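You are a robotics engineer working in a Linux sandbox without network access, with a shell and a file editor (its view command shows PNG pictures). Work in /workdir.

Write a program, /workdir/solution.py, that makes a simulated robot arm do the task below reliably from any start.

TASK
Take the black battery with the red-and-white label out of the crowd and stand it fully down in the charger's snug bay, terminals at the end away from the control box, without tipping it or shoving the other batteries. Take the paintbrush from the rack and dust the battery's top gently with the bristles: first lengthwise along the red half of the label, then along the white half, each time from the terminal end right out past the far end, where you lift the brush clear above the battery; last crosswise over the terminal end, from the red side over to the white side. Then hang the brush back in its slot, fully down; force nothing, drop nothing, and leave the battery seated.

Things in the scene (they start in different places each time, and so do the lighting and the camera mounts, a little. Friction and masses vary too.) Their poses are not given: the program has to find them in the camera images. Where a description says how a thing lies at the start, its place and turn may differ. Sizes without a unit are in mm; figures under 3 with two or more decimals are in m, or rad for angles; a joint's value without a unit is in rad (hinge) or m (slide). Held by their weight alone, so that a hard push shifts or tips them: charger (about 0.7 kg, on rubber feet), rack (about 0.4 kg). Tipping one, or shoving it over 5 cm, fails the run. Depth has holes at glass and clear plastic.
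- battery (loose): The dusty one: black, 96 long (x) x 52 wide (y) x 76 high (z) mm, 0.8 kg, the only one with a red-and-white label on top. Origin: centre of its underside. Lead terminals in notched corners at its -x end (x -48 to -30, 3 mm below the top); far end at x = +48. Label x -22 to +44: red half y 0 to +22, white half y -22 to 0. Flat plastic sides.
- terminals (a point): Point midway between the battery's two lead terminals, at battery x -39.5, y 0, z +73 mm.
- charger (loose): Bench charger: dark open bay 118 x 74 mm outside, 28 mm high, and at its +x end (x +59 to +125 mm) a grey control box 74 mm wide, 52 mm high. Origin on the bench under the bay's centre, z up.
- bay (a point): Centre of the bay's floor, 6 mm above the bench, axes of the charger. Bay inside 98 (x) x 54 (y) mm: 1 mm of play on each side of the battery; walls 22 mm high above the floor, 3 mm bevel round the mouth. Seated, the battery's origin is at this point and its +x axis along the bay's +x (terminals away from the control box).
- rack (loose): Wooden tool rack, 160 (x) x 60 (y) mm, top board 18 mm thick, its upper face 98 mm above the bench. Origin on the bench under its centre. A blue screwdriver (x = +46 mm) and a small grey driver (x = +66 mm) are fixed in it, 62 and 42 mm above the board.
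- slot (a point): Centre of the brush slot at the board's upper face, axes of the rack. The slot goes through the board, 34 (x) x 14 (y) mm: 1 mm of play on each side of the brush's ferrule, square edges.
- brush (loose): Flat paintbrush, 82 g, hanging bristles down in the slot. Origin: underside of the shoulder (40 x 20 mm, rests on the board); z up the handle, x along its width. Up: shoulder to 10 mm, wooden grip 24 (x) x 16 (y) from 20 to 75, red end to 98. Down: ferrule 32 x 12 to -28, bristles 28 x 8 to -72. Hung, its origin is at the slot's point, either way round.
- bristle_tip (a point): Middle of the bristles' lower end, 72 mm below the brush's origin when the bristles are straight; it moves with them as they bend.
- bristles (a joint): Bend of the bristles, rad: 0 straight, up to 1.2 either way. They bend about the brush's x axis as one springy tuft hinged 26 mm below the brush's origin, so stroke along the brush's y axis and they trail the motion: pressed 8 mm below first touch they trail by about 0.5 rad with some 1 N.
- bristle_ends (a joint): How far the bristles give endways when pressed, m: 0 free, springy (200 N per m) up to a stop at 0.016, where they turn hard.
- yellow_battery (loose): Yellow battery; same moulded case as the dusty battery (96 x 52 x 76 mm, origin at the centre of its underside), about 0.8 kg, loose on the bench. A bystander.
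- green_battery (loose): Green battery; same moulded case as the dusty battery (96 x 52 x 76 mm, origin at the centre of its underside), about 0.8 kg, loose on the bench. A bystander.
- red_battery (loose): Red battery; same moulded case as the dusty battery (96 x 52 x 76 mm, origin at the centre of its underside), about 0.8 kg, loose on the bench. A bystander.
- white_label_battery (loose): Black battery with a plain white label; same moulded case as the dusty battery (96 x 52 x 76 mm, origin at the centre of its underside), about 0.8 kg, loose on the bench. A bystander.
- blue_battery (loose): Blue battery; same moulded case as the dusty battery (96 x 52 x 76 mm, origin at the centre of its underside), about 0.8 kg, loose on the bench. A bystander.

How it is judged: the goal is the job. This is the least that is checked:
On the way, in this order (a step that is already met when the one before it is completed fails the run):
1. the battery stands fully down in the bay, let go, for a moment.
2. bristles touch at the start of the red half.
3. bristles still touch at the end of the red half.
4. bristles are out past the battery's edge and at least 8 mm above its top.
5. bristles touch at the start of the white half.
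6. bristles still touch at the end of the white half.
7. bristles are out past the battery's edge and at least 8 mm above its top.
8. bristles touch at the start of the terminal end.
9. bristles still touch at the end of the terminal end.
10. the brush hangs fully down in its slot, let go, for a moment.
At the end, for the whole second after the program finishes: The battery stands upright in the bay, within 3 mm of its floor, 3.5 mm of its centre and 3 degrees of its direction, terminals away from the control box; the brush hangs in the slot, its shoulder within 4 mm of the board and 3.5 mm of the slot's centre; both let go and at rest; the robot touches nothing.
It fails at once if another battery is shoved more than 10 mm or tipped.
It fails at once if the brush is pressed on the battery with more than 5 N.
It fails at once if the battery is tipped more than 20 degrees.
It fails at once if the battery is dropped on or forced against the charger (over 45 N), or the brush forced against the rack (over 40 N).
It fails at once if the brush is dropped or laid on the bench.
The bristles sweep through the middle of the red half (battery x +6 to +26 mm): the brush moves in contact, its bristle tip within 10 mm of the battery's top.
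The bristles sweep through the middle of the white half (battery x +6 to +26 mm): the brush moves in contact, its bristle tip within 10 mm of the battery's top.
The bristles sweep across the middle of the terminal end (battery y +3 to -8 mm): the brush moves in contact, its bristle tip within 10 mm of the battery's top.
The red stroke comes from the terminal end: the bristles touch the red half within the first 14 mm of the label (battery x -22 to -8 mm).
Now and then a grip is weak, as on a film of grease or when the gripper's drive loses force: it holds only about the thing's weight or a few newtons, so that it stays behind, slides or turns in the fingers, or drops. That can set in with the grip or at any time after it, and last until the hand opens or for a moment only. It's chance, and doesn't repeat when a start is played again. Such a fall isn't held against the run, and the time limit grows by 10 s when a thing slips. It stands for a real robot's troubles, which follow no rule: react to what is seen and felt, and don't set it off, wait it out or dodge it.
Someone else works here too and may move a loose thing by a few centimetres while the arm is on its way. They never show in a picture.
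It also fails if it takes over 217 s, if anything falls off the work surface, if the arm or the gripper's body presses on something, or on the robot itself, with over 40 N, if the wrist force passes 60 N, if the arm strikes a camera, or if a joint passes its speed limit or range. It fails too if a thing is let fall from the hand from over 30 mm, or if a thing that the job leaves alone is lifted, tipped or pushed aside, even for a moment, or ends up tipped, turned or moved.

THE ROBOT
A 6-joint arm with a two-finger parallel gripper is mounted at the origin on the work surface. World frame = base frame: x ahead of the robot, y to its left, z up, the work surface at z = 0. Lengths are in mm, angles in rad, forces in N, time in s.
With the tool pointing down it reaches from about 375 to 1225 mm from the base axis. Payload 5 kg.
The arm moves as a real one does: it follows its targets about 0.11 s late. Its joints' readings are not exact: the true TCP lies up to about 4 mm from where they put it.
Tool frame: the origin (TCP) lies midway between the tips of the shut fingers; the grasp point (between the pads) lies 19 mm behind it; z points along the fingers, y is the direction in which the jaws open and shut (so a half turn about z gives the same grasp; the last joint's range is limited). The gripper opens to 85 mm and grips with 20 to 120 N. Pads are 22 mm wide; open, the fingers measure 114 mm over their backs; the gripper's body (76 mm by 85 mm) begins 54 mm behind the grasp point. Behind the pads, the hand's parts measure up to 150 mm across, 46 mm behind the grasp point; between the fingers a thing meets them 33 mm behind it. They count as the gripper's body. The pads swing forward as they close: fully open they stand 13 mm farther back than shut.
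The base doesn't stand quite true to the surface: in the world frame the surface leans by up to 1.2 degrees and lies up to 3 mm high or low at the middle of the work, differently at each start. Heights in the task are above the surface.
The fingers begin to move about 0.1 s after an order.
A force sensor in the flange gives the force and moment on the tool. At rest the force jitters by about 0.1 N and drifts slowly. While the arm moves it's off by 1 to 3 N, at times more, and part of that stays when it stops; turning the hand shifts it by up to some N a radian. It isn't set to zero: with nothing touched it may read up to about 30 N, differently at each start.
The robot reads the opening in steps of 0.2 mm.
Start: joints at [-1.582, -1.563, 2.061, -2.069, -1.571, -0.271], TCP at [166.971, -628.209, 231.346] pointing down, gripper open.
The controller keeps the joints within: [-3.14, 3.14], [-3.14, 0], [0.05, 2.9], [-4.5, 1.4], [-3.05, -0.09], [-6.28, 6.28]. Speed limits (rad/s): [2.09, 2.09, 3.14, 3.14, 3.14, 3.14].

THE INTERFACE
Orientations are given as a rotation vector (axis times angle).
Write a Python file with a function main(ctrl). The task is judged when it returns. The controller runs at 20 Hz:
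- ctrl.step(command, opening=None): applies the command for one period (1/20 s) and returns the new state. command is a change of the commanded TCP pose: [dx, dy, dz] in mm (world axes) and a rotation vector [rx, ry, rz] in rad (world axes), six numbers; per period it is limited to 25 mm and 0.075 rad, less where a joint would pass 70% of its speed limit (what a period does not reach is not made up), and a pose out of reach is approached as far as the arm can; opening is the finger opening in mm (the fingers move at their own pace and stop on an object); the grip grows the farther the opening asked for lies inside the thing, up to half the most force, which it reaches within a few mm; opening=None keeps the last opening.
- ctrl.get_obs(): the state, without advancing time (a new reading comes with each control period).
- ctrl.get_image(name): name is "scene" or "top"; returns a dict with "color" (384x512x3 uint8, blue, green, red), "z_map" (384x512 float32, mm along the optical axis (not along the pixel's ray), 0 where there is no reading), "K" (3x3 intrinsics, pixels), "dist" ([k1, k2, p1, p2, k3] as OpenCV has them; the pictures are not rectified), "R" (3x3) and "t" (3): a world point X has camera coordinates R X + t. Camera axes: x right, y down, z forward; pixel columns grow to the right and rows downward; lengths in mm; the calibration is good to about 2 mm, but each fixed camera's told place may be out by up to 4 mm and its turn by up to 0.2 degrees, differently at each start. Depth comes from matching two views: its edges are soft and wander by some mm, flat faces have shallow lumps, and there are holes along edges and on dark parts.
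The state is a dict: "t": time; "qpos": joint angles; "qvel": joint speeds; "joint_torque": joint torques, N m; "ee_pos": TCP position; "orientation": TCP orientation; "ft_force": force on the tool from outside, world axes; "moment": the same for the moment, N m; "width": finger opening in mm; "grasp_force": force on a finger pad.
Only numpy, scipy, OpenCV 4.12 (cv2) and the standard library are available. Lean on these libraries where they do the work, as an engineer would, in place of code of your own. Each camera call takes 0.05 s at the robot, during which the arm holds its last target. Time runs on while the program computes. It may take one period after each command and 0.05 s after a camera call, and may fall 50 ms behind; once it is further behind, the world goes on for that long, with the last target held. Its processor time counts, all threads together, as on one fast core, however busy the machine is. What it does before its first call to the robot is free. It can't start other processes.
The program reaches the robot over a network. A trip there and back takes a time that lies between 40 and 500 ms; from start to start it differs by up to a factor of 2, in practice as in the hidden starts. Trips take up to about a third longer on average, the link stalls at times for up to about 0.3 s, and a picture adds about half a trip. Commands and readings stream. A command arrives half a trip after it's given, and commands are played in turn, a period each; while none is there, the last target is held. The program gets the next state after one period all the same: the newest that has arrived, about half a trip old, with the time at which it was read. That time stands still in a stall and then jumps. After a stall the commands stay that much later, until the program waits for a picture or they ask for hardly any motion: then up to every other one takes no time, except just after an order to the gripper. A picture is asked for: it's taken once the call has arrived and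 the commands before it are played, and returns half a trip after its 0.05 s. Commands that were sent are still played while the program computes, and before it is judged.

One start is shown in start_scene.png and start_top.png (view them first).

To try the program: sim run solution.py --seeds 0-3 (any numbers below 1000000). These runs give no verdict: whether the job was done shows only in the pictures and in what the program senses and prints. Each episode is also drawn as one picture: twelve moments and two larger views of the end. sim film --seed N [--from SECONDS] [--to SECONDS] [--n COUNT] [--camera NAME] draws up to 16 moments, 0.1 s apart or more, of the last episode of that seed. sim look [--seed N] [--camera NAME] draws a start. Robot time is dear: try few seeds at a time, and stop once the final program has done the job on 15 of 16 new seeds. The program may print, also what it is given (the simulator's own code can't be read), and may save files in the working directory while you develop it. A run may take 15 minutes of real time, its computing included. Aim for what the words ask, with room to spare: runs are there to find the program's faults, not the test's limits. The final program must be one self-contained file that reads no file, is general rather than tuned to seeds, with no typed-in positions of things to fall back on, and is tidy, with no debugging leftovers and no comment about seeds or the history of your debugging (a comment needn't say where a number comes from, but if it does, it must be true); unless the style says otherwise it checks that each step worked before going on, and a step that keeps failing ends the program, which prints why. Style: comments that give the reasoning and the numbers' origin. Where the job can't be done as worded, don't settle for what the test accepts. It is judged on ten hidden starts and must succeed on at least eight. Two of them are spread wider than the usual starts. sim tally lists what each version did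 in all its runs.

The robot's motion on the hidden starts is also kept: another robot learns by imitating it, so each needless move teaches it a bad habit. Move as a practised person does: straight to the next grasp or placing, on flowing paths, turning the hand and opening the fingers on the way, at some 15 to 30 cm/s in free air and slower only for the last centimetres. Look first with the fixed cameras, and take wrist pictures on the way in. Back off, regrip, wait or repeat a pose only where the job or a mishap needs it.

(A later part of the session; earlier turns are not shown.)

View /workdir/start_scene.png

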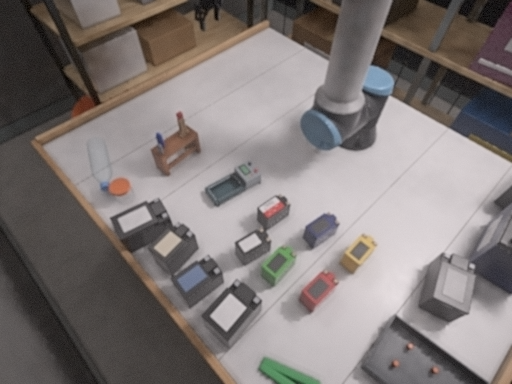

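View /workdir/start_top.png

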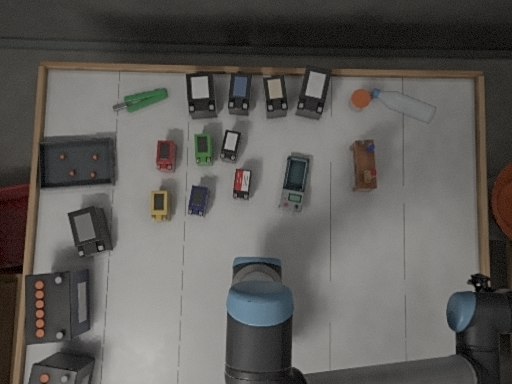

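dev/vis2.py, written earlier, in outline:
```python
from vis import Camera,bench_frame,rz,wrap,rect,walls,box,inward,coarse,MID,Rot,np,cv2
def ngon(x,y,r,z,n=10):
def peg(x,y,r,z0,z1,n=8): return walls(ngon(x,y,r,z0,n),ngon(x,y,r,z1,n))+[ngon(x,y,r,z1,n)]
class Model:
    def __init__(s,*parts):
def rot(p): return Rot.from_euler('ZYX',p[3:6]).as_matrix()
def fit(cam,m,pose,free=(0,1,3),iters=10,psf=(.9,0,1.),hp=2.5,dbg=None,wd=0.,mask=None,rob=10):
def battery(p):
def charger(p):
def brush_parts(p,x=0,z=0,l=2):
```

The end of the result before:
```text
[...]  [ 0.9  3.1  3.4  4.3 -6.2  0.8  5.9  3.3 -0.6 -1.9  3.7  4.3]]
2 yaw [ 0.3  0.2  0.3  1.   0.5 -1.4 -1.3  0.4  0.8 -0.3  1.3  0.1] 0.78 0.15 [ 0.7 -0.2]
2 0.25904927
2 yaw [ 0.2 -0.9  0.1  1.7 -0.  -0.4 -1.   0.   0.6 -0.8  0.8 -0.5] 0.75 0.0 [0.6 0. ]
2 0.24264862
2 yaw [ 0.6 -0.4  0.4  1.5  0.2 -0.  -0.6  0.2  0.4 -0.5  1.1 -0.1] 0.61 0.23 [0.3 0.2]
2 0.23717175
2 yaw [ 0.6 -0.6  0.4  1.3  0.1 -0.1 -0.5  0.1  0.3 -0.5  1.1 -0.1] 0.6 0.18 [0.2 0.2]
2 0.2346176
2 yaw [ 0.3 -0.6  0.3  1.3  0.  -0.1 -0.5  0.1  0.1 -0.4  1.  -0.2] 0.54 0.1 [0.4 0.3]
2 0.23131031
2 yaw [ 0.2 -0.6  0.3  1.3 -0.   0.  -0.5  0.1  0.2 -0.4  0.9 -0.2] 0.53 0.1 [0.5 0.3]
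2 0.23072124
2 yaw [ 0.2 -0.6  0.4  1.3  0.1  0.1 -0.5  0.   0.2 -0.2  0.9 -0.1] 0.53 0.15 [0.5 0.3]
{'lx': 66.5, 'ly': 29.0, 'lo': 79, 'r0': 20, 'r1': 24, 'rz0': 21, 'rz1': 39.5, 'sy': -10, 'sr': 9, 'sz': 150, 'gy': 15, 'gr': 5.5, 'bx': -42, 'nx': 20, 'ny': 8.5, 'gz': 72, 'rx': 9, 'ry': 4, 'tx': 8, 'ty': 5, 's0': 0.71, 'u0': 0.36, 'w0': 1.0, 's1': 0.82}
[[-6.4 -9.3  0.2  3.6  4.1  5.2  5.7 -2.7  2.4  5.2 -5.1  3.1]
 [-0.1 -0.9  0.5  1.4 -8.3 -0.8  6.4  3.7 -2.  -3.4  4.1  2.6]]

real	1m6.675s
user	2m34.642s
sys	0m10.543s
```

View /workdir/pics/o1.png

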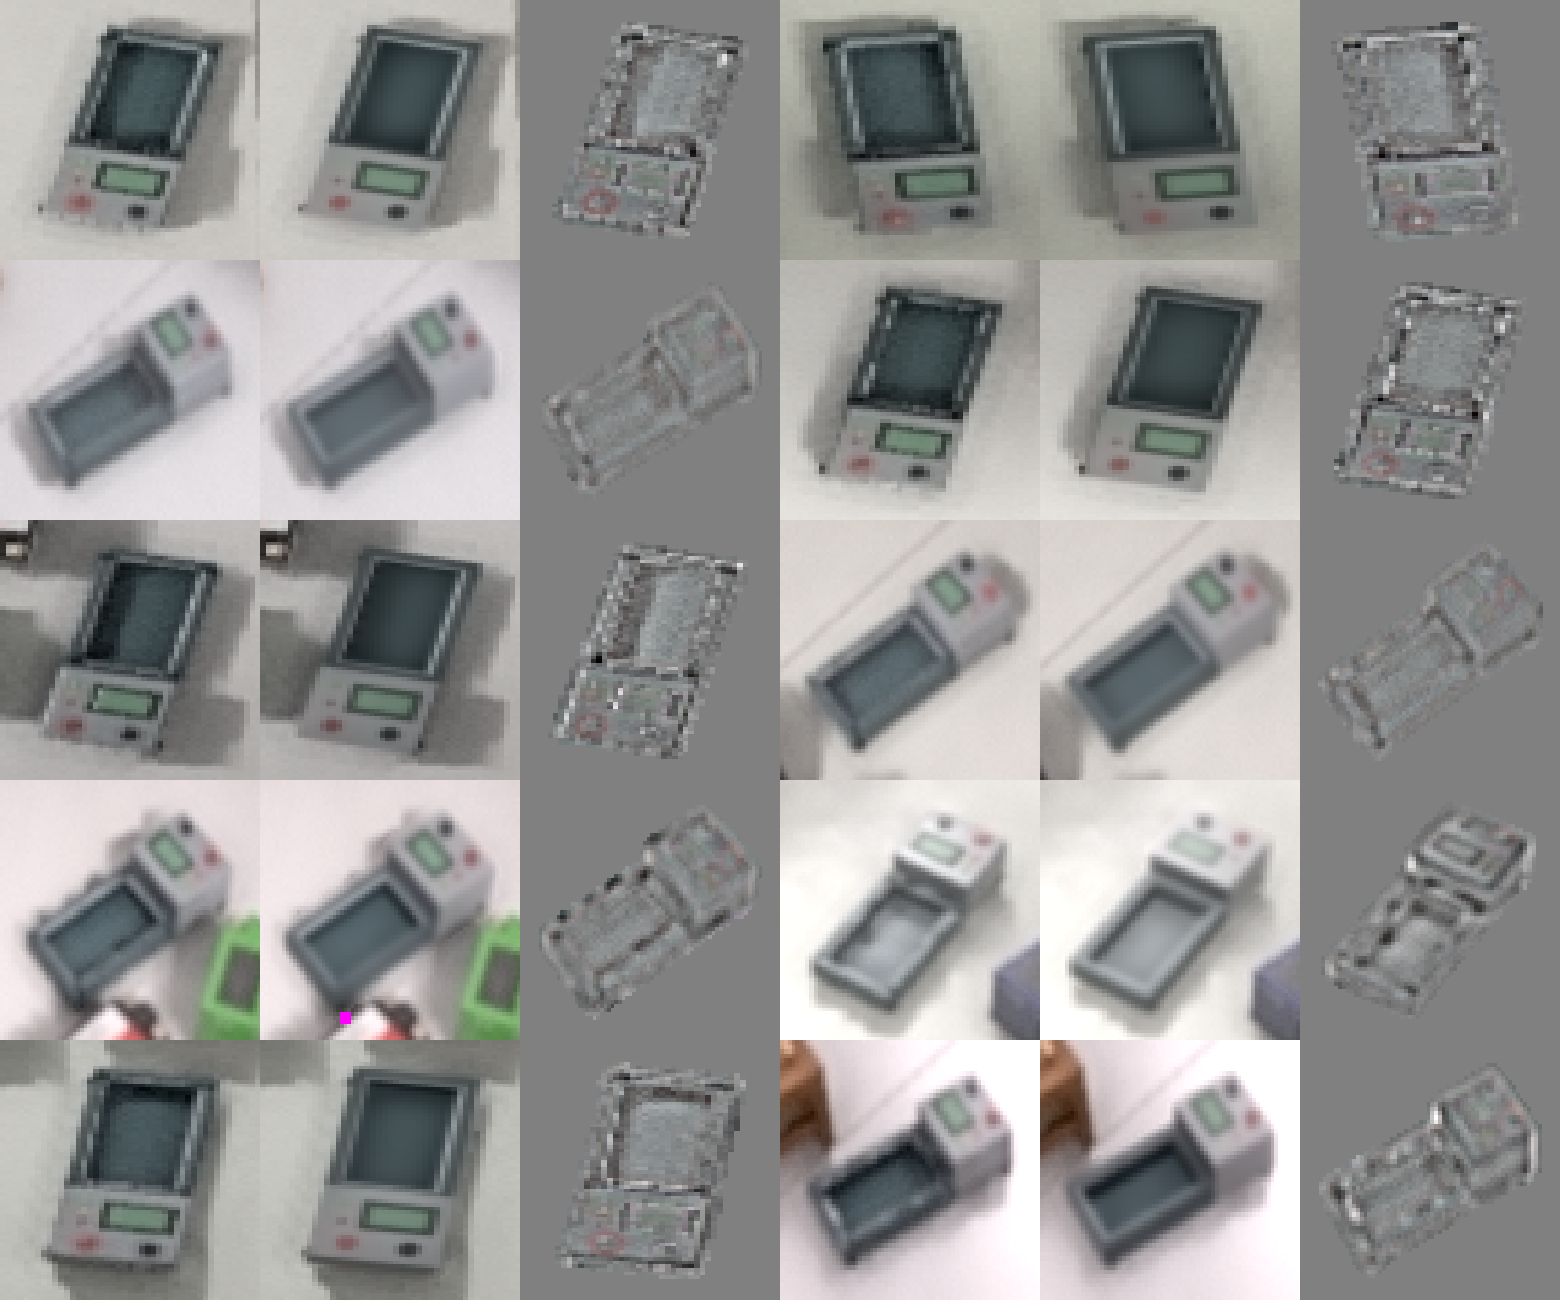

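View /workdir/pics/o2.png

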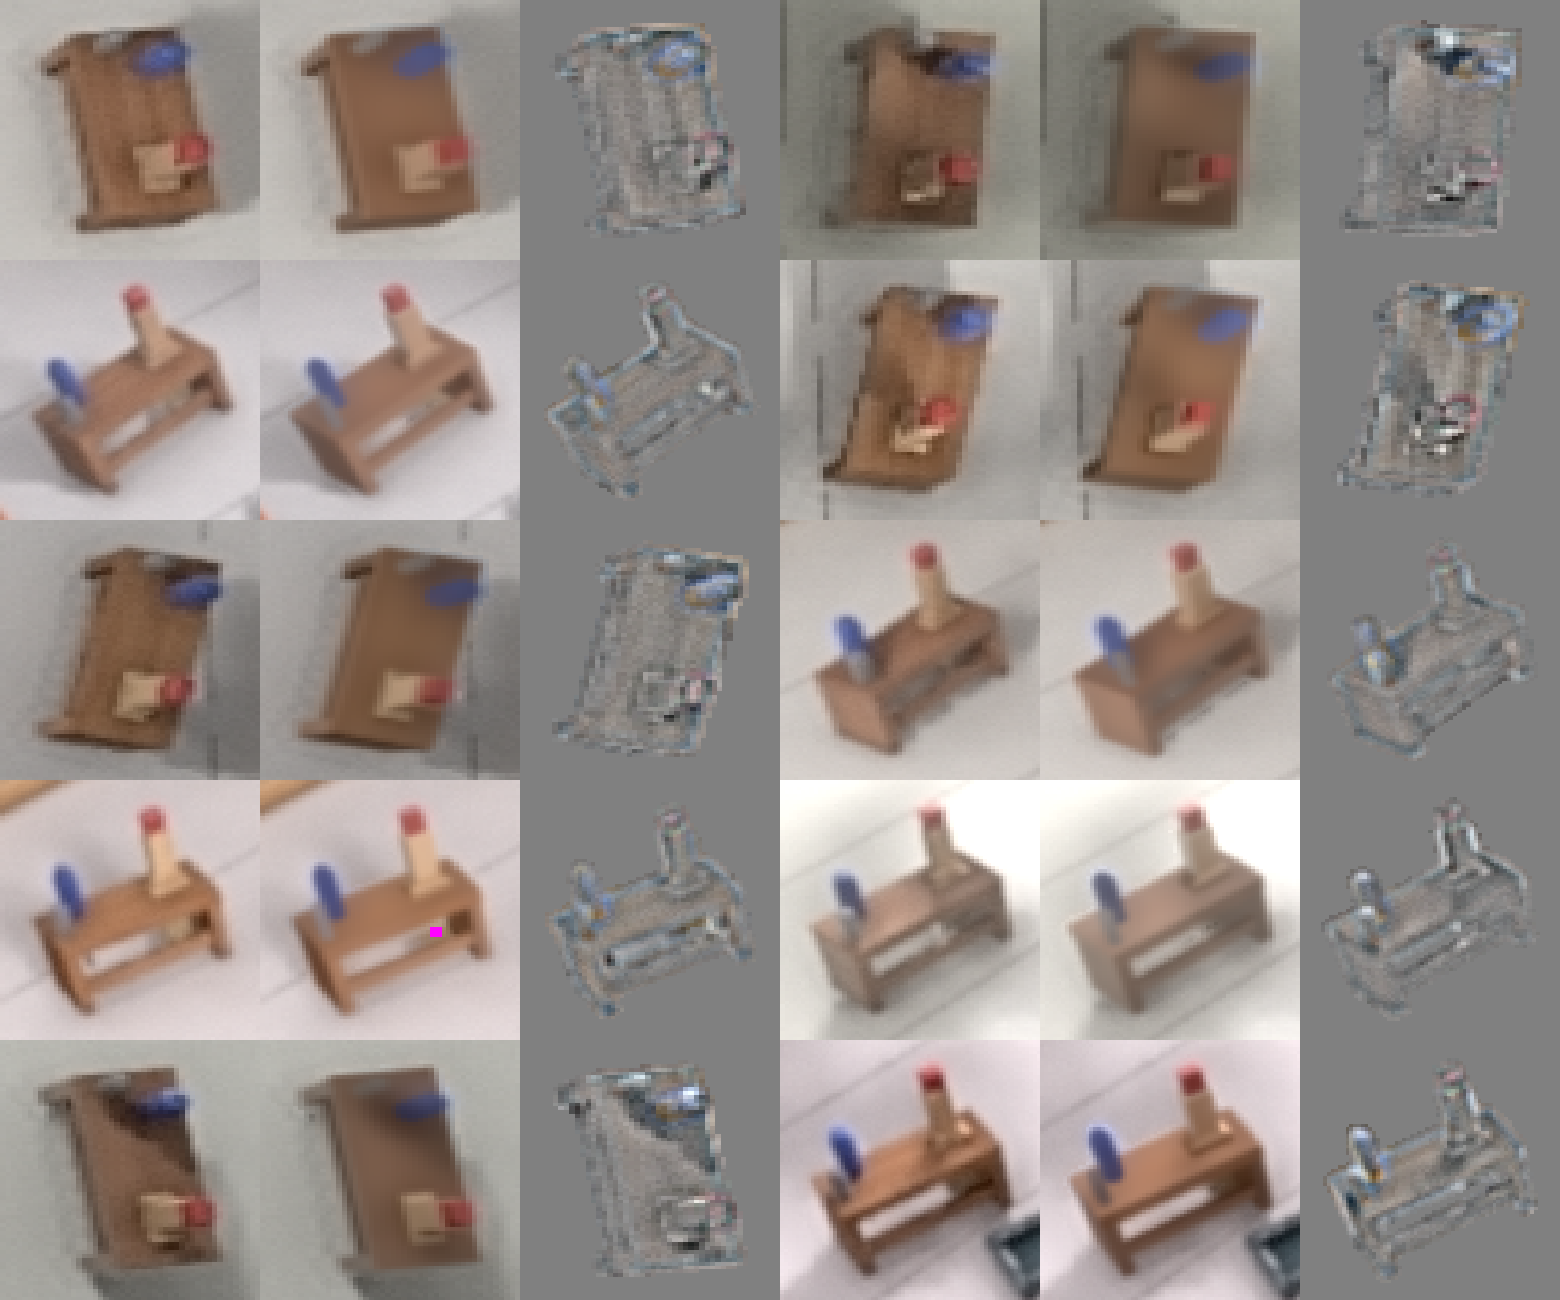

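```bash
cd /workdir; cat > dev/t4.py <<'E'
import sys;sys.path.insert(0,'dev')
from vis2 import *
import pickle,glob,time
np.set_printoptions(precision=2,suppress=True,linewidth=200)
D=[pickle.load(open(f,'rb')) for f in sorted(glob.glob('data/cap*'))]
O=[pickle.load(open(f'data/opt{k}.pk','rb')) for k in range(3)]
O[2][0].update(ly=30,lo=80,lx=68,rx=10,ry=6,r1=28)
O[1][0].update(fh=8)
M=[mk(o[0]) for mk,o in zip((battery,charger,rack),O)]
C=[Camera(d[n][0]) for d in D for n in('top','scene')];raw=[c.color.copy() for c in C]
for g,ch,hp,rob in((1,1,2.5,10),(1.5,1,2.5,10),(2.2,1,2.5,10),(1,.4,2.5,10),(1.5,.4,2.5,10),(2.2,.4,2.5,10),(1.5,.4,1.5,10),(1.5,.4,5,10),(1.5,.4,2.5,20),(1.5,.4,2.5,5)):
    for c,r in zip(C,raw):
        x=(r/128)**g*128/g**.5;l=(x@np.float32([.114,.587,.299]))[...,None];c.color=(l+ch*(x-l)).astype(np.float32)
    t=time.process_time()
    F=[[fit(c,M[k],O[k][1][i],psf=((.55,.3,1.3),(.9,0,1))[i%2],hp=hp,rob=rob) for i,c in enumerate(C)] for k in range(3)]
    P=np.array([[f[0] for f in r] for r in F]);d=P[:,1::2]-P[:,::2]
    print(g,ch,hp,rob,'yaw',np.degrees(d[...,3]).std(1),'b-c',(d[0]-d[1])[:,:2].mean(0),(d[0]-d[1])[:,:2].std(0),'r-c',(d[2]-d[1])[:,:2].mean(0),(d[2]-d[1])[:,:2].std(0),np.array([[f[1] for f in r] for r in F]).mean(1),(time.process_time()-t)/72)
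E
OMP_NUM_THREADS=1 python3 dev/t4.py
```

```text
1 1 2.5 10 yaw [0.41 0.28 0.71] b-c [-0.85 -0.9 ] [1.05 1.21] r-c [-0.75 -1.41] [0.74 1.54] [0.29 0.27 0.29] 0.019751904847222224
1.5 1 2.5 10 yaw [0.36 0.26 0.58] b-c [-0.87 -0.89] [1.05 1.18] r-c [-0.79 -1.41] [0.72 1.43] [0.32 0.25 0.29] 0.020724379444444448
2.2 1 2.5 10 yaw [0.35 0.24 0.4 ] b-c [-0.95 -0.87] [1.06 1.17] r-c [-0.92 -1.36] [0.77 1.28] [0.36 0.24 0.28] 0.020857065916666657
1 0.4 2.5 10 yaw [0.41 0.28 0.71] b-c [-0.85 -0.9 ] [1.06 1.21] r-c [-0.7 -1.4] [0.71 1.55] [0.28 0.27 0.27] 0.018290700694444433
1.5 0.4 2.5 10 yaw [0.35 0.26 0.57] b-c [-0.88 -0.88] [1.05 1.17] r-c [-0.76 -1.39] [0.71 1.46] [0.29 0.25 0.27] 0.020080851013888887
2.2 0.4 2.5 10 yaw [0.34 0.24 0.4 ] b-c [-0.97 -0.86] [1.06 1.17] r-c [-0.89 -1.36] [0.74 1.31] [0.33 0.23 0.26] 0.021878589194444457
1.5 0.4 1.5 10 yaw [0.35 0.29 0.49] b-c [-0.73 -0.81] [1.05 1.16] r-c [-0.68 -1.16] [0.82 1.47] [0.24 0.19 0.2 ] 0.02253955618055555
1.5 0.4 5 10 yaw [0.44 0.27 0.56] b-c [-1.01 -1.11] [1.1  1.19] r-c [-0.87 -1.67] [0.57 1.45] [0.33 0.32 0.35] 0.02355794087500001
1.5 0.4 2.5 20 yaw [0.39 0.27 0.6 ] b-c [-0.88 -0.87] [1.13 1.19] r-c [-0.82 -1.33] [0.7  1.47] [0.1  0.08 0.09] 0.020974893708333338
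1.5 0.4 2.5 5 yaw [0.35 0.26 0.67] b-c [-0.86 -0.94] [1.01 1.16] r-c [-0.72 -1.49] [0.75 1.48] [0.71 0.63 0.67] 0.021832920458333308
```

```bash
cd /workdir; cat > dev/t5.py <<'E'
import sys;sys.path.insert(0,'dev')
from vis2 import *
import pickle
np.set_printoptions(precision=1,suppress=True,linewidth=200)
d=pickle.load(open('data/e1_35.pk','rb'))
Rb,tb=bench_frame(d['pl'])
V=[];T=[]
def lin(c): c.color=((c.color/128)**2.2*86).astype(np.float32)
for t,n,im,o,q in d['pics'][2:]:
    if n!='scene':continue
    c=Camera(d['pics'][1][2]);c.load(im);p=Rb.T@(o['ee_pos']-tb)
    u=c.eye-p;u[2]=0;u/=np.linalg.norm(u);s=np.array([-u[1],u[0],0])
    L=c.P-p;r=np.hypot(L[...,0]-2,L[...,1]+3);m=(r<70)&(c.z>0)&(L[...,2]>90)&(abs(L@s)<15)
    if t in('hover','mouth'):
        for z in range(100,300,10):
            k=m&(abs(L[...,2]-z)<5);print(z,np.median(r[k]).round(1),np.median(c.color[k][:,1]),end=' | ')
        print()
    lin(c);V.append((c,np.r_[p+[2,-3,0],0,0,0],t))
cyl=lambda r,a,b:walls(ngon(0,0,r,a,20),ngon(0,0,r,b,20))
mk=lambda p:Model((0,cyl(p['r0'],p['z0']-20,p['z0']),1),(1,cyl(p['r1'],p['z0'],p['z1'])+[ngon(0,0,p['r1'],p['z1'],20)]),(2,cyl(p['r2'],p['z1'],p['z1']+30)+[ngon(0,0,p['r2'],p['z1']+30,20)],1))
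p=dict(r0=37.5,r1=44,r2=44,z0=165,z1=205)
def ev(p,it): return [fit(c,mk(p),q,free=(0,1,2),iters=it,wd=3) for c,q,t in V]
for st in(3,2,1,1,.5):
    V=[(c,f[0],t) for (c,q,t),f in zip(V,ev(p,15))];c0=sum(f[1] for f in ev(p,0))
    for n in p:
      for sg in(1,-1):
        for _ in range(4):
            q=dict(p);q[n]+=sg*st;c=sum(f[1] for f in ev(q,0))
            if c<c0:c0,p=c,q
            else:break
    print(p,c0)
db=[]
for (c,q,t),x in zip(V,[x for x in d['pics'][2:] if x[1]=='scene']):
    print(t,fit(c,mk(p),q,free=(0,1,2),wd=3,dbg=db)[0][:3]-Rb.T@(x[3]['ee_pos']-tb))
T=[np.hstack([cv2.resize(x,(260,260),interpolation=0) for x in y]) for y in db]
cv2.imwrite('pics/z.png',np.clip(np.hstack([np.vstack(T[:4]),np.vstack(T[4:])]),0,255).astype(np.uint8))
E
OMP_NUM_THREADS=1 python3 dev/t5.py
```

View /workdir/pics/z.png

```text
100 29.3 2.0 | 110 30.4 4.0 | 120 32.0 4.0 | 130 38.8 11.0 | 140 40.0 23.0 | 150 37.8 36.0 | 160 37.4 46.5 | 170 40.6 40.0 | 180 45.3 82.5 | 190 47.0 98.0 | 200 46.7 97.0 | 210 46.5 98.5 | 220 45.7 96.0 | 230 45.8 46.0 | 240 45.6 38.0 | 250 45.4 37.5 | 260 45.3 35.0 | 270 45.0 37.0 | 280 45.4 31.0 | 290 45.2 23.0 | 
100 25.5 10.0 | 110 28.7 28.0 | 120 30.7 26.0 | 130 37.4 22.0 | 140 39.0 32.0 | 150 40.8 34.0 | 160 41.3 47.5 | 170 40.9 44.0 | 180 45.4 101.0 | 190 47.1 113.5 | 200 47.3 110.0 | 210 47.0 107.0 | 220 47.7 100.0 | 230 47.9 44.0 | 240 47.9 36.0 | 250 48.8 37.0 | 260 49.6 39.0 | 270 49.5 31.0 | 280 49.7 26.0 | 290 48.7 23.0 | 
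{'r0': 31.5, 'r1': 44, 'r2': 44, 'z0': 165, 'z1': 205} 1.7985584
{'r0': 29.5, 'r1': 44, 'r2': 44, 'z0': 165, 'z1': 205} 1.771102
{'r0': 29.5, 'r1': 44, 'r2': 43, 'z0': 164, 'z1': 205} 1.7478728
{'r0': 29.5, 'r1': 44, 'r2': 43, 'z0': 164, 'z1': 206} 1.7007589
{'r0': 30.5, 'r1': 44, 'r2': 43.5, 'z0': 164.5, 'z1': 206} 1.6929648
hover [ 0.6  3.1 17.6]
low [ 0.5  3.1 17.8]
open [ 0.4  3.2 17.8]
held [ 0.8  3.4 18.2]
lift [ 0.5  2.5 16.1]
over [ 1.6  4.  17.2]
mouth [ 0.9  3.4 16.6]
stop [ 1.3  4.2 17.3]
```

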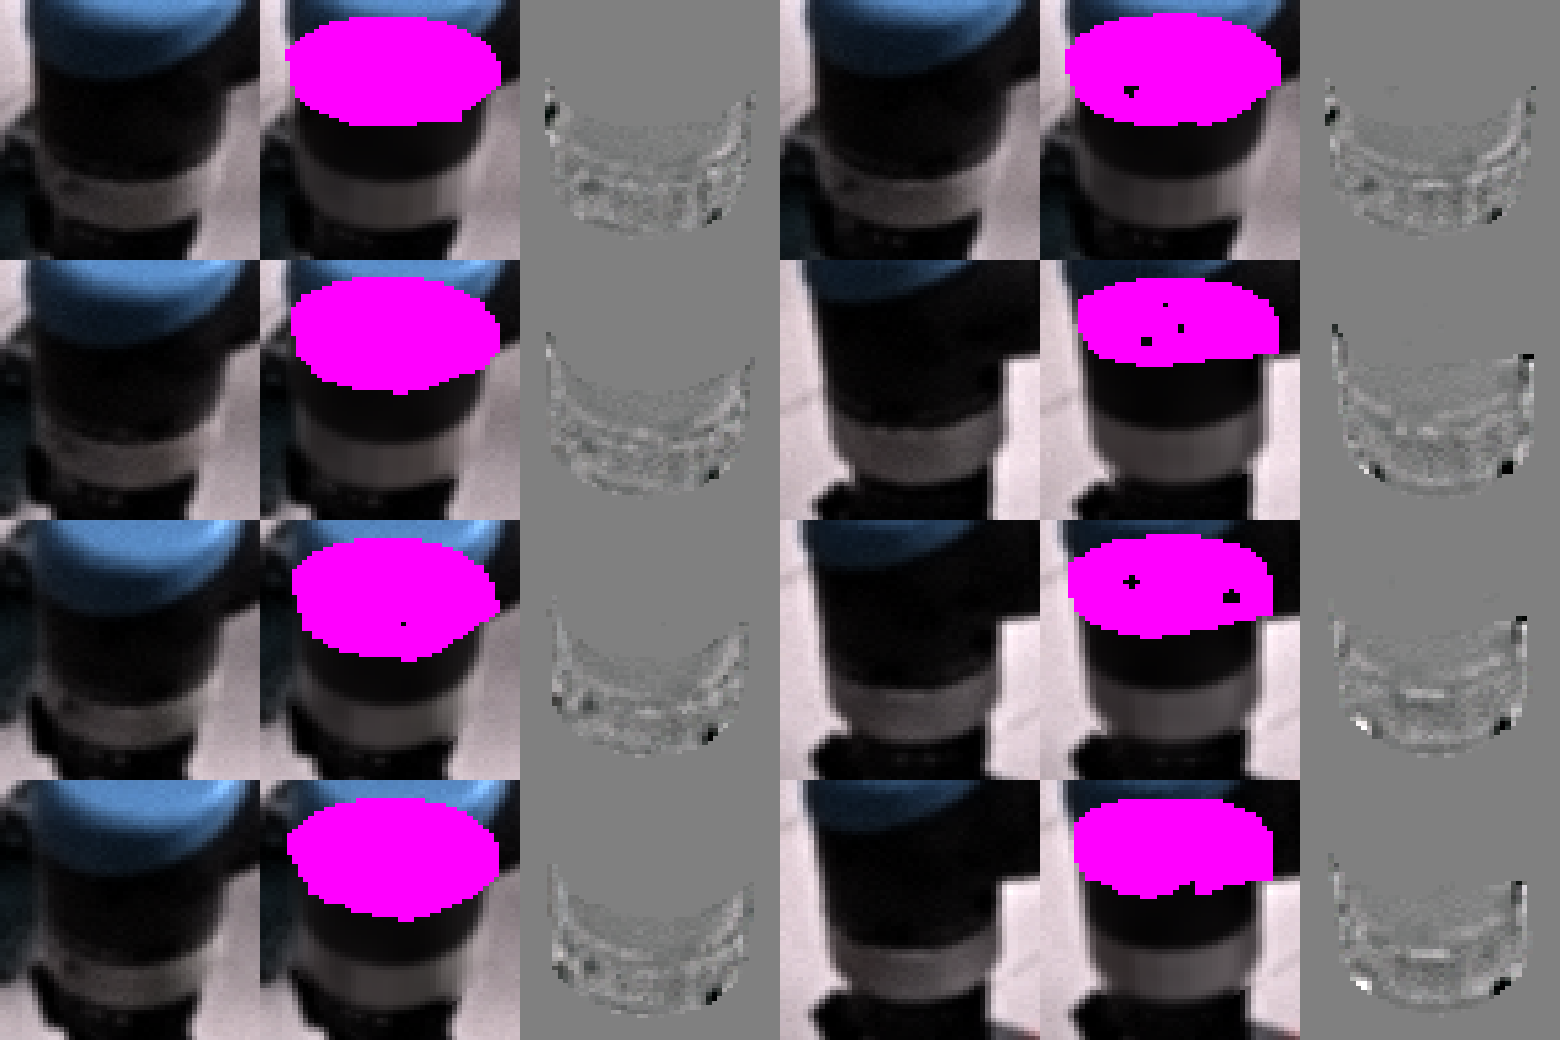

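```bash
cd /workdir; cat > dev/p1.py <<'E'
"""Seat the dusty battery in the charger, dust it with the brush, hang the brush back.

Lengths are in mm, angles in rad, forces in N.  A pose is (x, y, z, yaw, pitch, roll) in a
frame that lies in the bench top, so that the task's heights apply as given although the
bench leans.  The hand's frame has its origin at the TCP, z pointing up the fingers and y
along the jaws.

The fits have 1 mm of play, while cameras and joints are each out by several mm.  So before
every grasp or placing one picture is taken that shows both the target and the hand.  Their
difference is free of those errors, and it also catches things that somebody has moved.
"""
import cv2
import numpy as np
from scipy.spatial.transform import Rotation

cv2.setNumThreads(1)  # all threads' time is charged, so more of them gain nothing


class Failure(Exception):
    """A step that cannot be completed; the message says why."""


# ---------------------------------------------------------------------------- poses

X, Y, Z, YAW, PITCH, ROLL = range(6)


def pose(x=0.0, y=0.0, z=0.0, yaw=0.0, pitch=0.0, roll=0.0):
    return np.array([x, y, z, yaw, pitch, roll], float)


def wrap(angle, period=2 * np.pi):
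    return (angle + period / 2) % period - period / 2


def axes(p):
    return Rotation.from_euler("ZYX", p[3:6]).as_matrix()


def pose_of(origin, matrix):
    return np.r_[origin, Rotation.from_matrix(matrix).as_euler("ZYX")]


def carry(p, points):
    """Points given in the frame p, expressed in p's parent frame."""
    return np.asarray(points, float) @ axes(p).T + p[:3]


def compose(a, b):
    return pose_of(carry(a, b[:3]), axes(a) @ axes(b))


def invert(p):
    return pose_of(-p[:3] @ axes(p), axes(p).T)


def raised(p, dz):
    return p + pose(z=dz)


def gap(a, b):
    """Distance between two poses along the bench."""
    return np.hypot(*(a - b)[:2])


WORK_MIDDLE = np.array([650.0, 0.0, 0.0])  # only a reference point for the bench's plane


def bench_frame(plane):
    """The bench's frame in the world, from its (x slope, y slope, height at WORK_MIDDLE)."""
    lean = Rotation.from_rotvec([plane[1], -plane[0], 0.0]).as_matrix()
    return pose_of(WORK_MIDDLE + [0, 0, plane[2]] - lean @ WORK_MIDDLE, lean)


# --------------------------------------------------------------------------- shapes
# Main sizes are the task's.  Small details (lettering, display, knobs, feet, rails, the
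# slot's place, the wrist's ring) were measured in the camera pictures.

BATTERY_HEIGHT, BATTERY_WIDTH = 76.0, 52.0
BAY_FLOOR, BAY_RIM = 6.0, 28.0
SLOT = pose(x=-42.0, z=98.0)
BRUSH_TOP, FERRULE_LENGTH, BRISTLE_REACH, HANDLE_THICKNESS = 98.0, 28.0, 72.0, 16.0


def rect(x0, x1, y0, y1, z):
    return np.array([[x0, y0, z], [x1, y0, z], [x1, y1, z], [x0, y1, z]], float)


def disc(x, y, radius, z, corners=8):
    a = np.arange(corners) * 2 * np.pi / corners
    return np.c_[x + radius * np.cos(a), y + radius * np.sin(a), np.full(corners, z)]


def walls(lower, upper):
    """The faces between two outlines, facing outward (for a rect: -y, +x, +y, -x)."""
    n = len(lower)
    return [np.array([lower[i], lower[(i + 1) % n], upper[(i + 1) % n], upper[i]])
            for i in range(n)]


def solid(lower, upper):
    return walls(lower, upper) + [upper]


def box(x0, x1, y0, y1, z0, z1):
    return solid(rect(x0, x1, y0, y1, z0), rect(x0, x1, y0, y1, z1))


def peg(x, y, radius, z0, z1, corners=8):
    return solid(disc(x, y, radius, z0, corners), disc(x, y, radius, z1, corners))


def part(layer, faces, plain=False):
    """Higher layers are painted over lower ones; a plain part has a single colour."""
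    return layer, faces, plain


def placed(parts, where, layers_up):
    return [(layer + layers_up, [carry(where, f) for f in faces], plain)
            for layer, faces, plain in parts]


def marks(cue, xs, ys, z):
    """Points at which the coarse search expects a cue (see Camera.evidence)."""
    return [(cue, x, y, z) for x in xs for y in ys]


class Shape:
    """A thing as flat faces (for the fine fit) and as marks (for the coarse search)."""

    def __init__(self, parts, marks=()):
        faces, self.paint, self.layer, self.centre = [], [], [], []
        for layer, part_faces, plain in parts:
            first = len(faces)
            for face in part_faces:
                self.paint.append(1 + (first if plain else len(faces)))
                self.layer.append(layer)
                self.centre.append(np.vstack(part_faces).mean(0))
                faces.append(face)
        self.paint, self.centre = np.array(self.paint), np.array(self.centre)
        normal = np.array([np.cross(f[1] - f[0], f[2] - f[1]) for f in faces])
        self.normal = normal / np.linalg.norm(normal, axis=1, keepdims=True)
        self.offset = (self.normal * [f[0] for f in faces]).sum(1)
        self.corners = np.vstack(faces)
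        self.first = np.r_[0, np.cumsum([len(f) for f in faces])]
        self.marks = marks


BATTERY_PARTS = [
    part(0, box(-48, 48, -26, 26, 0, 63)),
    part(1, box(-48, -30, -8, 8, 63, 76)),
    part(1, box(-30, 48, -26, 26, 63, 76)),
    *[part(1, box(-44.5, -34.5, y - 5, y + 5, 63, 73)) for y in (-17.5, 17.5)],
    part(2, [rect(-22, 44, 0, 22, 76), rect(-22, 44, -22, 0, 76)]),
    part(3, [rect(x0, x1, y - 1, y + 1, 76) for x0, x1, y in
             ((-9, 30, 6), (5, 36, 15), (-5, 30, -16), (-6, 22, -11), (-5, 36, -6))]),
]
BATTERY_MARKS = (marks("red", range(-16, 40, 9), (7, 15), 76)
                 + marks("white", range(-16, 40, 9), (-7, -15), 76)
                 + marks("top", (-40, -28), (-16, 0, 16), 76)
                 + marks("air", range(-40, 41, 16), (-35, 35), 76)
                 + marks("air", (-57, 57), (-16, 0, 16), 76))

BAY, BAY_THROAT, BAY_MOUTH = (rect(-49, 49, -27, 27, 6), rect(-49, 49, -27, 27, 25),
                              rect(-52, 52, -30, 30, 28))
CHARGER_PARTS = [
    *[part(0, peg(x, y, 6, 0, 8), plain=True) for x in (-50, 116) for y in (-33, 33)],
    part(1, [BAY] + walls(BAY_THROAT, BAY) + box(-59, 59, -37, 37, 4, 28)[:4]
         + walls(BAY_MOUTH, BAY_THROAT)),
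    part(2, walls(rect(-59, 59, -37, 37, 28), BAY_MOUTH), plain=True),
    part(3, box(59, 125, -37, 37, 4, 52)[:3] + box(59, 125, -37, 37, 28, 52)[3:]),
    part(4, [rect(71, 97, -13.5, 29.5, 54), rect(75.5, 92.5, -9, 25, 54),
             disc(75, -23.5, 2.5, 53), disc(91.5, -23.5, 2.5, 53)]),
    *[part(5, peg(111.5, y, 6, 52, 59), plain=True) for y in (-18, 18)],
]
CHARGER_MARKS = (marks("top", (68, 84, 100, 116), (-27, -9, 9, 27), 52)
                 + marks("air", (66, 92, 118), (-46, 46), 52)
                 + marks("air", (134,), (-24, 0, 24), 52)
                 + marks("top", range(-54, 55, 12), (-32, 32), 25)
                 + marks("top", (-54,), (-18, -6, 6, 18), 25)
                 + marks("air", range(-54, 55, 27), (-47, 47), 25)
                 + marks("air", (-69,), (-24, 0, 24), 25))

RACK_PARTS = [
    part(0, box(-80, -68, -30, 30, 0, 80)), part(0, box(68, 80, -30, 30, 0, 80)),
    part(0, box(-68, 68, 20, 26, 21, 39)), part(0, box(-68, 68, -26, -20, 21, 39)),
    part(1, box(-80, 80, -30, 30, 80, 98)),
    part(3, walls(disc(46, -10, 9, 98), disc(46, -10, 9, 150))
         + solid(disc(46, -10, 9, 150), disc(46, -10, 4.5, 160)), plain=True),
    part(3, peg(66, 15, 5.5, 98, 140), plain=True),
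]
RACK_MARKS = (marks("wood", range(-72, 73, 16), (-22, 22), 98)
              + marks("wood", (-72, -8, 8, 24), (0,), 98)
              + marks("blue", (42, 46, 50), (-13, -7), 148)
              + marks("air", range(-72, 73, 24), (-40, 40), 98)
              + marks("air", (-90, 90), (-20, 0, 20), 98))
HANDLE_PARTS = [
    part(2, box(-20, 20, -10, 10, 0, 10)),
    part(3, walls(rect(-20, 20, -9, 9, 10), rect(-12, 12, -8, 8, 20))),
    part(4, box(-12, 12, -8, 8, 20, 75)),
    part(5, solid(rect(-10, 10, -6, 6, 75), rect(-8, 8, -5, 5, 98))),
]
BRUSH_PARTS = [part(0, box(-14, 14, -4, 4, -72, -28)), part(1, box(-16, 16, -6, 6, -28, 0)),
               *HANDLE_PARTS]

SEAT = pose(z=BAY_FLOOR)
BATTERY = Shape(BATTERY_PARTS, BATTERY_MARKS)
CHARGER = Shape(CHARGER_PARTS, CHARGER_MARKS)
RACK_WITH_BRUSH = Shape(RACK_PARTS + placed(HANDLE_PARTS, SLOT, 0), RACK_MARKS)
EMPTY_RACK = Shape(RACK_PARTS + [part(2, [carry(SLOT, rect(-17, 17, -7, 7, 0))])], RACK_MARKS)
BRUSH = Shape(BRUSH_PARTS)
# The force sensor's pale ring between the black gripper and the dark wrist: it is round, so
# it shows where the hand is however the hand is turned.
WRIST = Shape([part(0, peg(0, 0, 37.5, 160, 180, 20), plain=True),
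               part(1, peg(0, 0, 44, 180, 221.5, 20)),
               part(2, peg(0, 0, 44, 221.5, 250, 20), plain=True)])


# --------------------------------------------------------------------------- vision

def blur(image, sigma):
    return cv2.GaussianBlur(image, (0, 0), sigma)


def square(size):
    return np.ones((size, size), np.uint8)


class Camera:
    """A fixed camera and its latest picture, in the bench frame as this camera sees it."""

    SUBPIXELS = 6  # shapes are drawn this much finer than the picture
    FIT_UNITS = pose(1, 1, 1, 0.01, 0.01, 0.01)  # steps that move an edge about equally far

    def __init__(self, image, softness):
        self.softness = softness  # the lens's blur, pixels
        self.K, self.dist = image["K"], image["dist"]
        rows, cols = image["z_map"].shape
        self.size = np.array([cols, rows])
        pixels = np.dstack(np.meshgrid(np.arange(cols), np.arange(rows))).astype(np.float32)
        flat = cv2.undistortPoints(pixels.reshape(-1, 1, 2), self.K, self.dist)
        rays = np.dstack([flat.reshape(rows, cols, 2), np.ones((rows, cols), np.float32)])
        cloud = (rays * image["z_map"][..., None])[::2, ::2].reshape(-1, 3)
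        self.plane = self.fit_plane((cloud - image["t"]) @ image["R"])
        bench = bench_frame(self.plane)
        self.R, self.t = image["R"] @ axes(bench), image["R"] @ bench[:3] + image["t"]
        self.eye = -self.R.T @ self.t
        self.rays = (rays @ self.R).astype(np.float32)
        self.load(image)

    @staticmethod
    def fit_plane(points):
        """Most low points in the work area are bare bench; the others are trimmed away."""
        points = points - WORK_MIDDLE
        points = points[(abs(points) < [300, 550, 30]).all(1)]
        basis = np.c_[points[:, :2], np.ones(len(points))]
        keep = np.ones(len(points), bool)
        for _ in range(6):
            plane = np.linalg.lstsq(basis[keep], points[keep, 2], rcond=None)[0]
            error = points[:, 2] - basis @ plane
            keep = abs(error) < 2.5 * error[keep].std()
        return plane

    def load(self, image):
        self.colour, self.depth = image["color"], image["z_map"]
        # Edges blur in linear light; fitted to the gamma-coded values, dark things shrink.
        self.light = cv2.LUT(self.colour, (86 * (np.arange(256) / 128) ** 2.2).astype(np.float32))
        smooth = cv2.medianBlur(self.depth, 3)
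        self.height = np.where(smooth > 0, self.rays[..., 2] * smooth + np.float32(self.eye[2]),
                               np.float32(np.nan))
        self.ignore = np.zeros(self.depth.shape, np.uint8)

    def cloud(self, low, high):
        """The points seen between two heights."""
        seen = (self.height > low) & (self.height < high)
        rays = self.rays[seen]
        return self.eye + rays * ((self.height[seen] - self.eye[2]) / rays[:, 2])[:, None]

    def project(self, points):
        """Pixels of points.  (cv2.projectPoints also builds Jacobians, which is too slow.)"""
        c = points @ self.R.T + self.t
        x, y = c[..., 0] / c[..., 2], c[..., 1] / c[..., 2]
        k1, k2, p1, p2, k3 = self.dist
        r2 = x * x + y * y
        radial = 1 + r2 * (k1 + r2 * (k2 + r2 * k3))
        u = x * radial + 2 * p1 * x * y + p2 * (r2 + 2 * x * x)
        v = y * radial + 2 * p2 * x * y + p1 * (r2 + 2 * y * y)
        return np.stack([u * self.K[0, 0] + self.K[0, 2], v * self.K[1, 1] + self.K[1, 2]], -1)

    def blank_out(self, points):
        """Keep the outline of these points out of the fits to the present picture."""
        outline = cv2.convexHull(np.round(self.project(points)).astype(np.int32))
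        cv2.fillConvexPoly(self.ignore, outline, 1)

    def evidence(self, cues, xs, ys, z):
        """Maps over the level z: +1 where a cue is seen, -1 where not, 0 where hidden."""
        grid = np.dstack([*np.meshgrid(xs, ys), np.full((len(ys), len(xs)), z)])
        pixels = self.project(grid).astype(np.float32)
        above = cv2.remap(self.height, pixels, None, cv2.INTER_NEAREST, borderValue=np.nan) - z
        colour = cv2.remap(self.colour, pixels, None, cv2.INTER_LINEAR)
        b, g, r = np.moveaxis(colour.astype(np.float32), -1, 0)
        level, below = abs(above) < 11, above <= -11  # 11 mm: over twice the depth's noise
        tests = {"top": level, "air": below,
                 "red": level & (r > 1.25 * g) & (b > 0.8 * g),
                 "white": level & (r < 1.2 * g) & (b > 0.8 * g) & (g > 0.5 * np.median(g)),
                 "wood": level & (r > 1.1 * g) & (g > b),
                 "blue": (b > 1.25 * r)}
        return {cue: np.where(tests[cue], 1, -1 * (level | below)).astype(np.int16)
                for cue in cues}

    def search(self, shape, centre, reach, yaws, pitch=3.0):
        """The best pose on a grid about centre, and the net share of marks that agree."""
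        places = np.array([m[1:] for m in shape.marks], float)
        rim = int(np.hypot(places[:, 0], places[:, 1]).max() / pitch) + 2
        nx, ny = (np.broadcast_to(reach, 2) / pitch).astype(int)
        xs = centre[X] + pitch * np.arange(-nx - rim, nx + rim + 1)
        ys = centre[Y] + pitch * np.arange(-ny - rim, ny + rim + 1)
        maps = {z: self.evidence({m[0] for m in shape.marks if m[3] == z}, xs, ys, z + centre[Z])
                for z in set(places[:, 2])}
        scores = np.zeros((len(yaws), 2 * ny + 1, 2 * nx + 1), np.int16)
        for score, yaw in zip(scores, yaws):
            cells = np.round(carry(pose(yaw=yaw), places)[:, :2] / pitch).astype(int) + rim
            for (cue, _, _, z), (i, j) in zip(shape.marks, cells):
                score += maps[z][cue][j:j + 2 * ny + 1, i:i + 2 * nx + 1]
        # The top of the peak is flat, so take the middle of it.
        peak = np.array(np.unravel_index(scores.argmax(), scores.shape))
        tied = np.argwhere(scores >= scores.max() - 2)
        k, j, i = tied[(abs(tied - peak) <= 4).all(1)].mean(0)
        found = pose(xs[rim] + pitch * i, ys[rim] + pitch * j, centre[Z],
                     np.interp(k, np.arange(len(yaws)), yaws))
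        return found, scores.max() / len(places)

    def draw(self, shape, where):
        """Render a shape: its window in the picture, each paint's share of every pixel
        (paint 0 is the background), the face at each pixel (-1: none) and its depth."""
        n = self.SUBPIXELS
        eye = carry(invert(where), self.eye)
        order = np.lexsort((-np.linalg.norm(shape.centre - eye, axis=1), shape.layer))
        order = order[(shape.normal @ eye > shape.offset)[order]]
        corners = carry(where, shape.corners)
        pixels = self.project(corners)
        low = np.clip(pixels.min(0).astype(int) - 6, 0, self.size - 8)
        high = np.clip(pixels.max(0).astype(int) + 8, low + 8, self.size)
        cols, rows = high - low
        window = np.s_[low[1]:high[1], low[0]:high[0]]

        canvas = np.zeros((rows * n, cols * n), np.uint8)
        fine = np.round(((pixels - low + 0.5) * n - 0.5) * 16).astype(np.int32)
        for i in order:
            cv2.fillConvexPoly(canvas, fine[shape.first[i]:shape.first[i + 1]], int(i) + 1, shift=4)
        paints, index = np.unique(np.r_[0, shape.paint[order]], return_inverse=True)
        paint_of = np.zeros(256, int)
        paint_of[order + 1] = index[1:]
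        cell = (np.arange(rows * n) // n)[:, None] * cols + np.arange(cols * n) // n
        share = np.bincount((cell * len(paints) + paint_of[canvas]).ravel(),
                            minlength=rows * cols * len(paints)).astype(np.float32) / n ** 2

        face = canvas[n // 2::n, n // 2::n].astype(int) - 1
        normal = shape.normal[face]
        slant = (self.rays[window] @ axes(where) * normal).sum(-1) - 1e-9
        corner_depth = corners @ self.R[2] + self.t[2]
        depth = np.clip((shape.offset[face] - normal @ eye) / slant,
                        np.minimum.reduceat(corner_depth, shape.first[:-1])[face],
                        np.maximum.reduceat(corner_depth, shape.first[:-1])[face])
        depth = np.where(face >= 0, depth, np.inf).astype(np.float32)
        return window, share.reshape(rows, cols, -1), face, depth

    def fit_step(self, shape, where, moves, smear, depth_weight):
        """One Gauss-Newton step that brings the rendering onto the picture.

        The faces' colours are solved for each time, so the lighting does not matter.
        moves are the poses after a unit step of each unknown.  Returns the step and the
        share of the picture's local contrast that the shape explains.
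        """
        window, share, face, depth = self.draw(shape, where)
        light, seen, rays = self.light[window], self.depth[window], self.rays[window]
        outside = blur(share[..., 0], max(self.softness, 0.8) + smear / 2) > 0.97
        share = blur(share, np.hypot(self.softness, smear))
        if smear:
            light = blur(light, smear)
        nearest = cv2.erode(depth, square(7 if smear else 5))
        covered = (seen > 0) & (seen < nearest - 20) & (nearest < 1e5)
        hidden = (cv2.dilate(covered.astype(np.uint8), square(3)) | self.ignore[window]) > 0
        use = ~outside & ~hidden & (nearest < 1e5)
        if use.sum() < 40:
            return np.zeros(len(moves)), 0.0

        # What lies behind the outline is guessed from the pixels just outside it.
        clear = (outside & ~hidden).astype(np.float32)
        behind = blur(light * clear[..., None], 1.5) / (blur(clear, 1.5)[..., None] + 1e-6)
        inside = use.astype(np.float32)
        norm = blur(inside, 2.0)[..., None] + 1e-6

        def detail(image):  # shadows and glare are smooth; the edges carry the pose
            return (image - 0.85 * blur(image * inside[..., None], 2.0) / norm)[use]

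        basis, target = detail(share[..., 1:]), detail(light - share[..., :1] * behind)
        weight = np.ones((len(basis), 1), np.float32)
        ridge = 0.01 * np.eye(basis.shape[1])  # for faces that hardly show
        for _ in range(2):
            inverse = np.linalg.inv((basis * weight).T @ basis + ridge)
            explain = inverse @ (basis * weight).T
            colours = (explain @ target + inverse @ ridge.sum(1, keepdims=True)
                       * light[use].mean(0)).astype(np.float32)
            error = target - basis @ colours
            weight = 1 / (1 + (error ** 2).mean(1, keepdims=True) / 10 ** 2)

        points = self.eye + rays[use] * np.where(face >= 0, depth, nearest)[use][:, None]
        local, pixels = carry(invert(where), points), self.project(points)
        moved = [carry(m, local) for m in moves]
        flow = np.zeros((*use.shape, 2, len(moves)), np.float32)
        flow[use] = np.stack([self.project(m) - pixels for m in moved], -1)
        painted = share[..., 1:] @ colours
        slope = np.stack([np.gradient(painted, axis=a) + np.gradient(share[..., :1], axis=a) * behind
                          for a in (1, 0)], -1)
        jacobian = detail(-(slope @ flow).reshape(*use.shape, -1))
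        jacobian = (jacobian - basis @ (explain @ jacobian)).reshape(-1, len(moves))
        weighted = jacobian * np.repeat(weight, 3, axis=0)
        hessian, gradient = weighted.T @ jacobian, weighted.T @ error.ravel()

        if depth_weight:  # depth is sound only well inside the outline
            sound = (cv2.erode((~hidden).astype(np.uint8), square(3)) > 0) & (seen > 0)
            sound = (sound & (cv2.dilate(depth, square(5)) < nearest + 45))[use]
            normal = (shape.normal[face[use]] @ axes(where).T)[sound]
            miss = (seen[use] - depth[use])[sound] * (normal * rays[use][sound]).sum(1)
            rise = np.stack([((m - points)[sound] * normal).sum(1) for m in moved], 1)
            weighted = rise * (depth_weight / (1 + (miss / 4) ** 2))[:, None]
            hessian, gradient = hessian + weighted.T @ rise, gradient + weighted.T @ miss

        step = np.linalg.solve(hessian + 3 * np.eye(len(moves)), gradient)
        return step, 1 - abs(error).sum() / abs(detail(light)).sum()

    def fit(self, shape, start, free=(X, Y, YAW), frame=pose(), depth_weight=0.0):
        """Refine the free parts of a pose (given in frame) to a fraction of a pixel."""
        found, free = start.copy(), list(free)
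        # Smearing first widens the range from which the fit finds its way.
        for smear, enough in ((1.3, 0.4), (0.0, 0.08)):
            for _ in range(8):
                moves = [compose(frame, found + unit) for unit in np.diag(self.FIT_UNITS)[free]]
                step, quality = self.fit_step(shape, compose(frame, found), moves, smear,
                                              depth_weight)
                found[free] += np.clip(step, -5, 5) * self.FIT_UNITS[free]
                if abs(step).max() < enough:
                    break
        return found, quality

    def find_anywhere(self, shape):
        """Search the whole work area in front of the robot, at every turn."""
        return self.search(shape, WORK_MIDDLE, (350, 640), np.radians(np.arange(0, 360, 8)), 5.0)

    def find_near(self, shape, last, reach=70.0):
        """Search as far round the last pose as somebody may have moved the thing, and fit."""
        rough, score = self.search(shape, last, reach, last[YAW] + np.radians(np.arange(-30, 31, 3)))
        return *self.fit(shape, rough), score
E
cat > dev/t6.py <<'E'
import sys;sys.path.insert(0,'dev')
from p1 import *
import pickle,glob,time
np.set_printoptions(precision=1,suppress=True,linewidth=220)
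D=[pickle.load(open(f,'rb')) for f in sorted(glob.glob('data/cap*'))]
O=[pickle.load(open(f'data/opt{k}.pk','rb'))[1] for k in range(3)]
F=lambda d:np.r_[d[:2],np.degrees(wrap(d[3]))]
dd=[]
for i,d in enumerate(D):
    t=time.process_time();cams=[Camera(d['top'][0],.5),Camera(d['scene'][0],.9)];s='%.2f '%(time.process_time()-t)
    for k,m in enumerate((BATTERY,CHARGER,RACK_WITH_BRUSH)):
        t=time.process_time();g,sc=cams[0].find_anywhere(m);t1=time.process_time();g2,sc2=cams[1].find_anywhere(m);t2=time.process_time()
        a=cams[0].find_near(m,g,15);b=cams[1].find_near(m,g+pose(30,-30,0,.2))
        s+=f"| {sc:.2f} {sc2:.2f} {gap(g,g2):3.0f} {F(a[0]-O[k][2*i])} {F(b[0]-O[k][2*i+1])} q{a[1]:.2f},{b[1]:.2f} "
        dd.append(F(b[0]-a[0]))
    print(s,'%.2f %.2f'%(t1-t,time.process_time()-t2))
dd=np.array(dd).reshape(12,3,3);np.set_printoptions(precision=2);print(dd[...,2].std(0),(dd-dd[:,1:2]).mean(0),(dd-dd[:,1:2]).std(0))
E
OMP_NUM_THREADS=1 python3 dev/t6.py
```

```text
0.33 | 1.00 1.00   2 [-0.  0.  0.] [-0.3  0.1  0.2] q0.70,0.81 | 0.87 0.97   2 [ 0.1 -0.1 -0.1] [-0.2 -0.2 -0.1] q0.64,0.76 | 0.88 0.86   6 [ 0.6 -0.7  0.1] [-0.1 -0.3 -0.3] q0.63,0.70  0.04 0.16
0.14 | 1.00 1.00   2 [0.2 0.1 0.1] [-0.2  0.2 -0.3] q0.65,0.79 | 0.84 1.00   7 [ 0.2 -0.3 -0.2] [-0.2 -0.5 -0.3] q0.57,0.70 | 0.84 0.84   8 [ 0.2 -0.5 -0.1] [ 0.1 -0.   0.5] q0.58,0.61  0.04 0.18
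0.07 | 1.00 1.00   2 [0.1 0.2 0.1] [-0.1  0.2 -0.2] q0.67,0.77 | 0.84 1.00   9 [ 0.1 -0.2 -0.2] [-0.  -0.5 -0.3] q0.66,0.75 | 0.86 0.82  11 [ 0.3 -0.6  0.2] [-0.3 -0.4 -0.1] q0.63,0.75  0.04 0.14
0.08 | 1.00 1.00   7 [-0.1  0.2 -0.3] [-0.1 -0.  -0.2] q0.77,0.82 | 0.92 1.00   9 [ 0.  -0.1 -0. ] [-0.2 -0.6 -0.2] q0.60,0.72 | 0.82 0.72   9 [ 0.2 -0.5 -0.1] [-0.2 -0.2 -0.6] q0.52,0.70  0.04 0.17
0.06 | 1.00 1.00  11 [-0.2 -0.  -0.1] [ 0.1 -0.1 -0.1] q0.70,0.77 | 0.90 0.97  12 [ 0.4 -0.3  0. ] [ 0.4 -0.5 -0.3] q0.54,0.66 | 0.90 0.84  11 [ 0.3 -0.5 -0.2] [-0.5 -0.5 -0.2] q0.62,0.68  0.04 0.14
0.07 | 1.00 1.00  10 [ 0.2  0.1 -0.2] [-0.2  0.   0. ] q0.74,0.79 | 0.95 0.97  12 [0.1 0.1 0. ] [-0.7 -0.4 -0.2] q0.63,0.68 | 0.86 0.88   9 [ 0.5 -0.7  0.1] [-0.3 -0.3 -0. ] q0.62,0.69  0.04 0.12
0.07 | 1.00 1.00  12 [-0.3  0.2  0. ] [-0.  0. -0.] q0.72,0.81 | 0.90 1.00  14 [-0.  -0.3  0. ] [-0.2 -0.2 -0.1] q0.60,0.74 | 0.82 0.74  11 [-0.  -0.6  0.1] [-0.  -0.5  0.4] q0.59,0.66  0.04 0.18
0.06 | 1.00 1.00   5 [-0.   0.2  0.1] [0.1 0.1 0. ] q0.73,0.79 | 0.89 0.97   5 [ 0.2 -0.6 -0.2] [-0.1 -0.1 -0.1] q0.60,0.77 | 0.88 0.86  11 [ 0.3 -0.6  0.1] [-0.7 -1.   0. ] q0.56,0.69  0.04 0.15
0.06 | 1.00 1.00  12 [0.  0.1 0.4] [-0.1  0.1 -0.1] q0.72,0.80 | 0.74 0.94   7 [ 0.1 -0.1  0. ] [-0.2  0.1 -0.1] q0.61,0.65 | 0.90 0.76   8 [ 0.1 -0.3  0.1] [-0.2 -0.3  0.4] q0.48,0.69  0.04 0.16
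0.06 | 1.00 0.96  12 [-0.2  0.1 -0. ] [-0.3  0.   0. ] q0.78,0.76 | 0.87 0.94   7 [ 0.1 -0.3 -0.1] [0.2 0.1 0.1] q0.64,0.73 | 0.86 0.82  10 [ 0.6 -0.4  0. ] [-0.4  0.   0.3] q0.56,0.68  0.04 0.13
0.06 | 1.00 1.00   2 [ 0.2  0.1 -0. ] [-0.2  0.1 -0. ] q0.75,0.80 | 0.82 0.97   7 [0.1 0.  0.1] [-0.2 -1.  -0.4] q0.60,0.68 | 0.90 0.84   8 [ 0.4 -0.7  0.3] [-0.  -0.8  0.1] q0.55,0.63  0.04 0.18
0.07 | 1.00 1.00  12 [ 0.1  0.1 -0. ] [-0.1 -0.1  0.1] q0.71,0.81 | 0.87 1.00   6 [0.1 0.2 0. ] [-0.2 -0.1 -0. ] q0.65,0.77 | 0.82 0.74   5 [ 0.2 -0.6  0.1] [-0.1 -0.5  0.1] q0.60,0.72  0.04 0.14
[0.37 0.26 0.34] [[-0.7  -0.77 -0.07]
 [ 0.    0.    0.  ]
 [-0.6  -1.13  0.18]] [[1.07 1.17 0.47]
 [0.   0.   0.  ]
 [0.79 1.22 0.43]]
```

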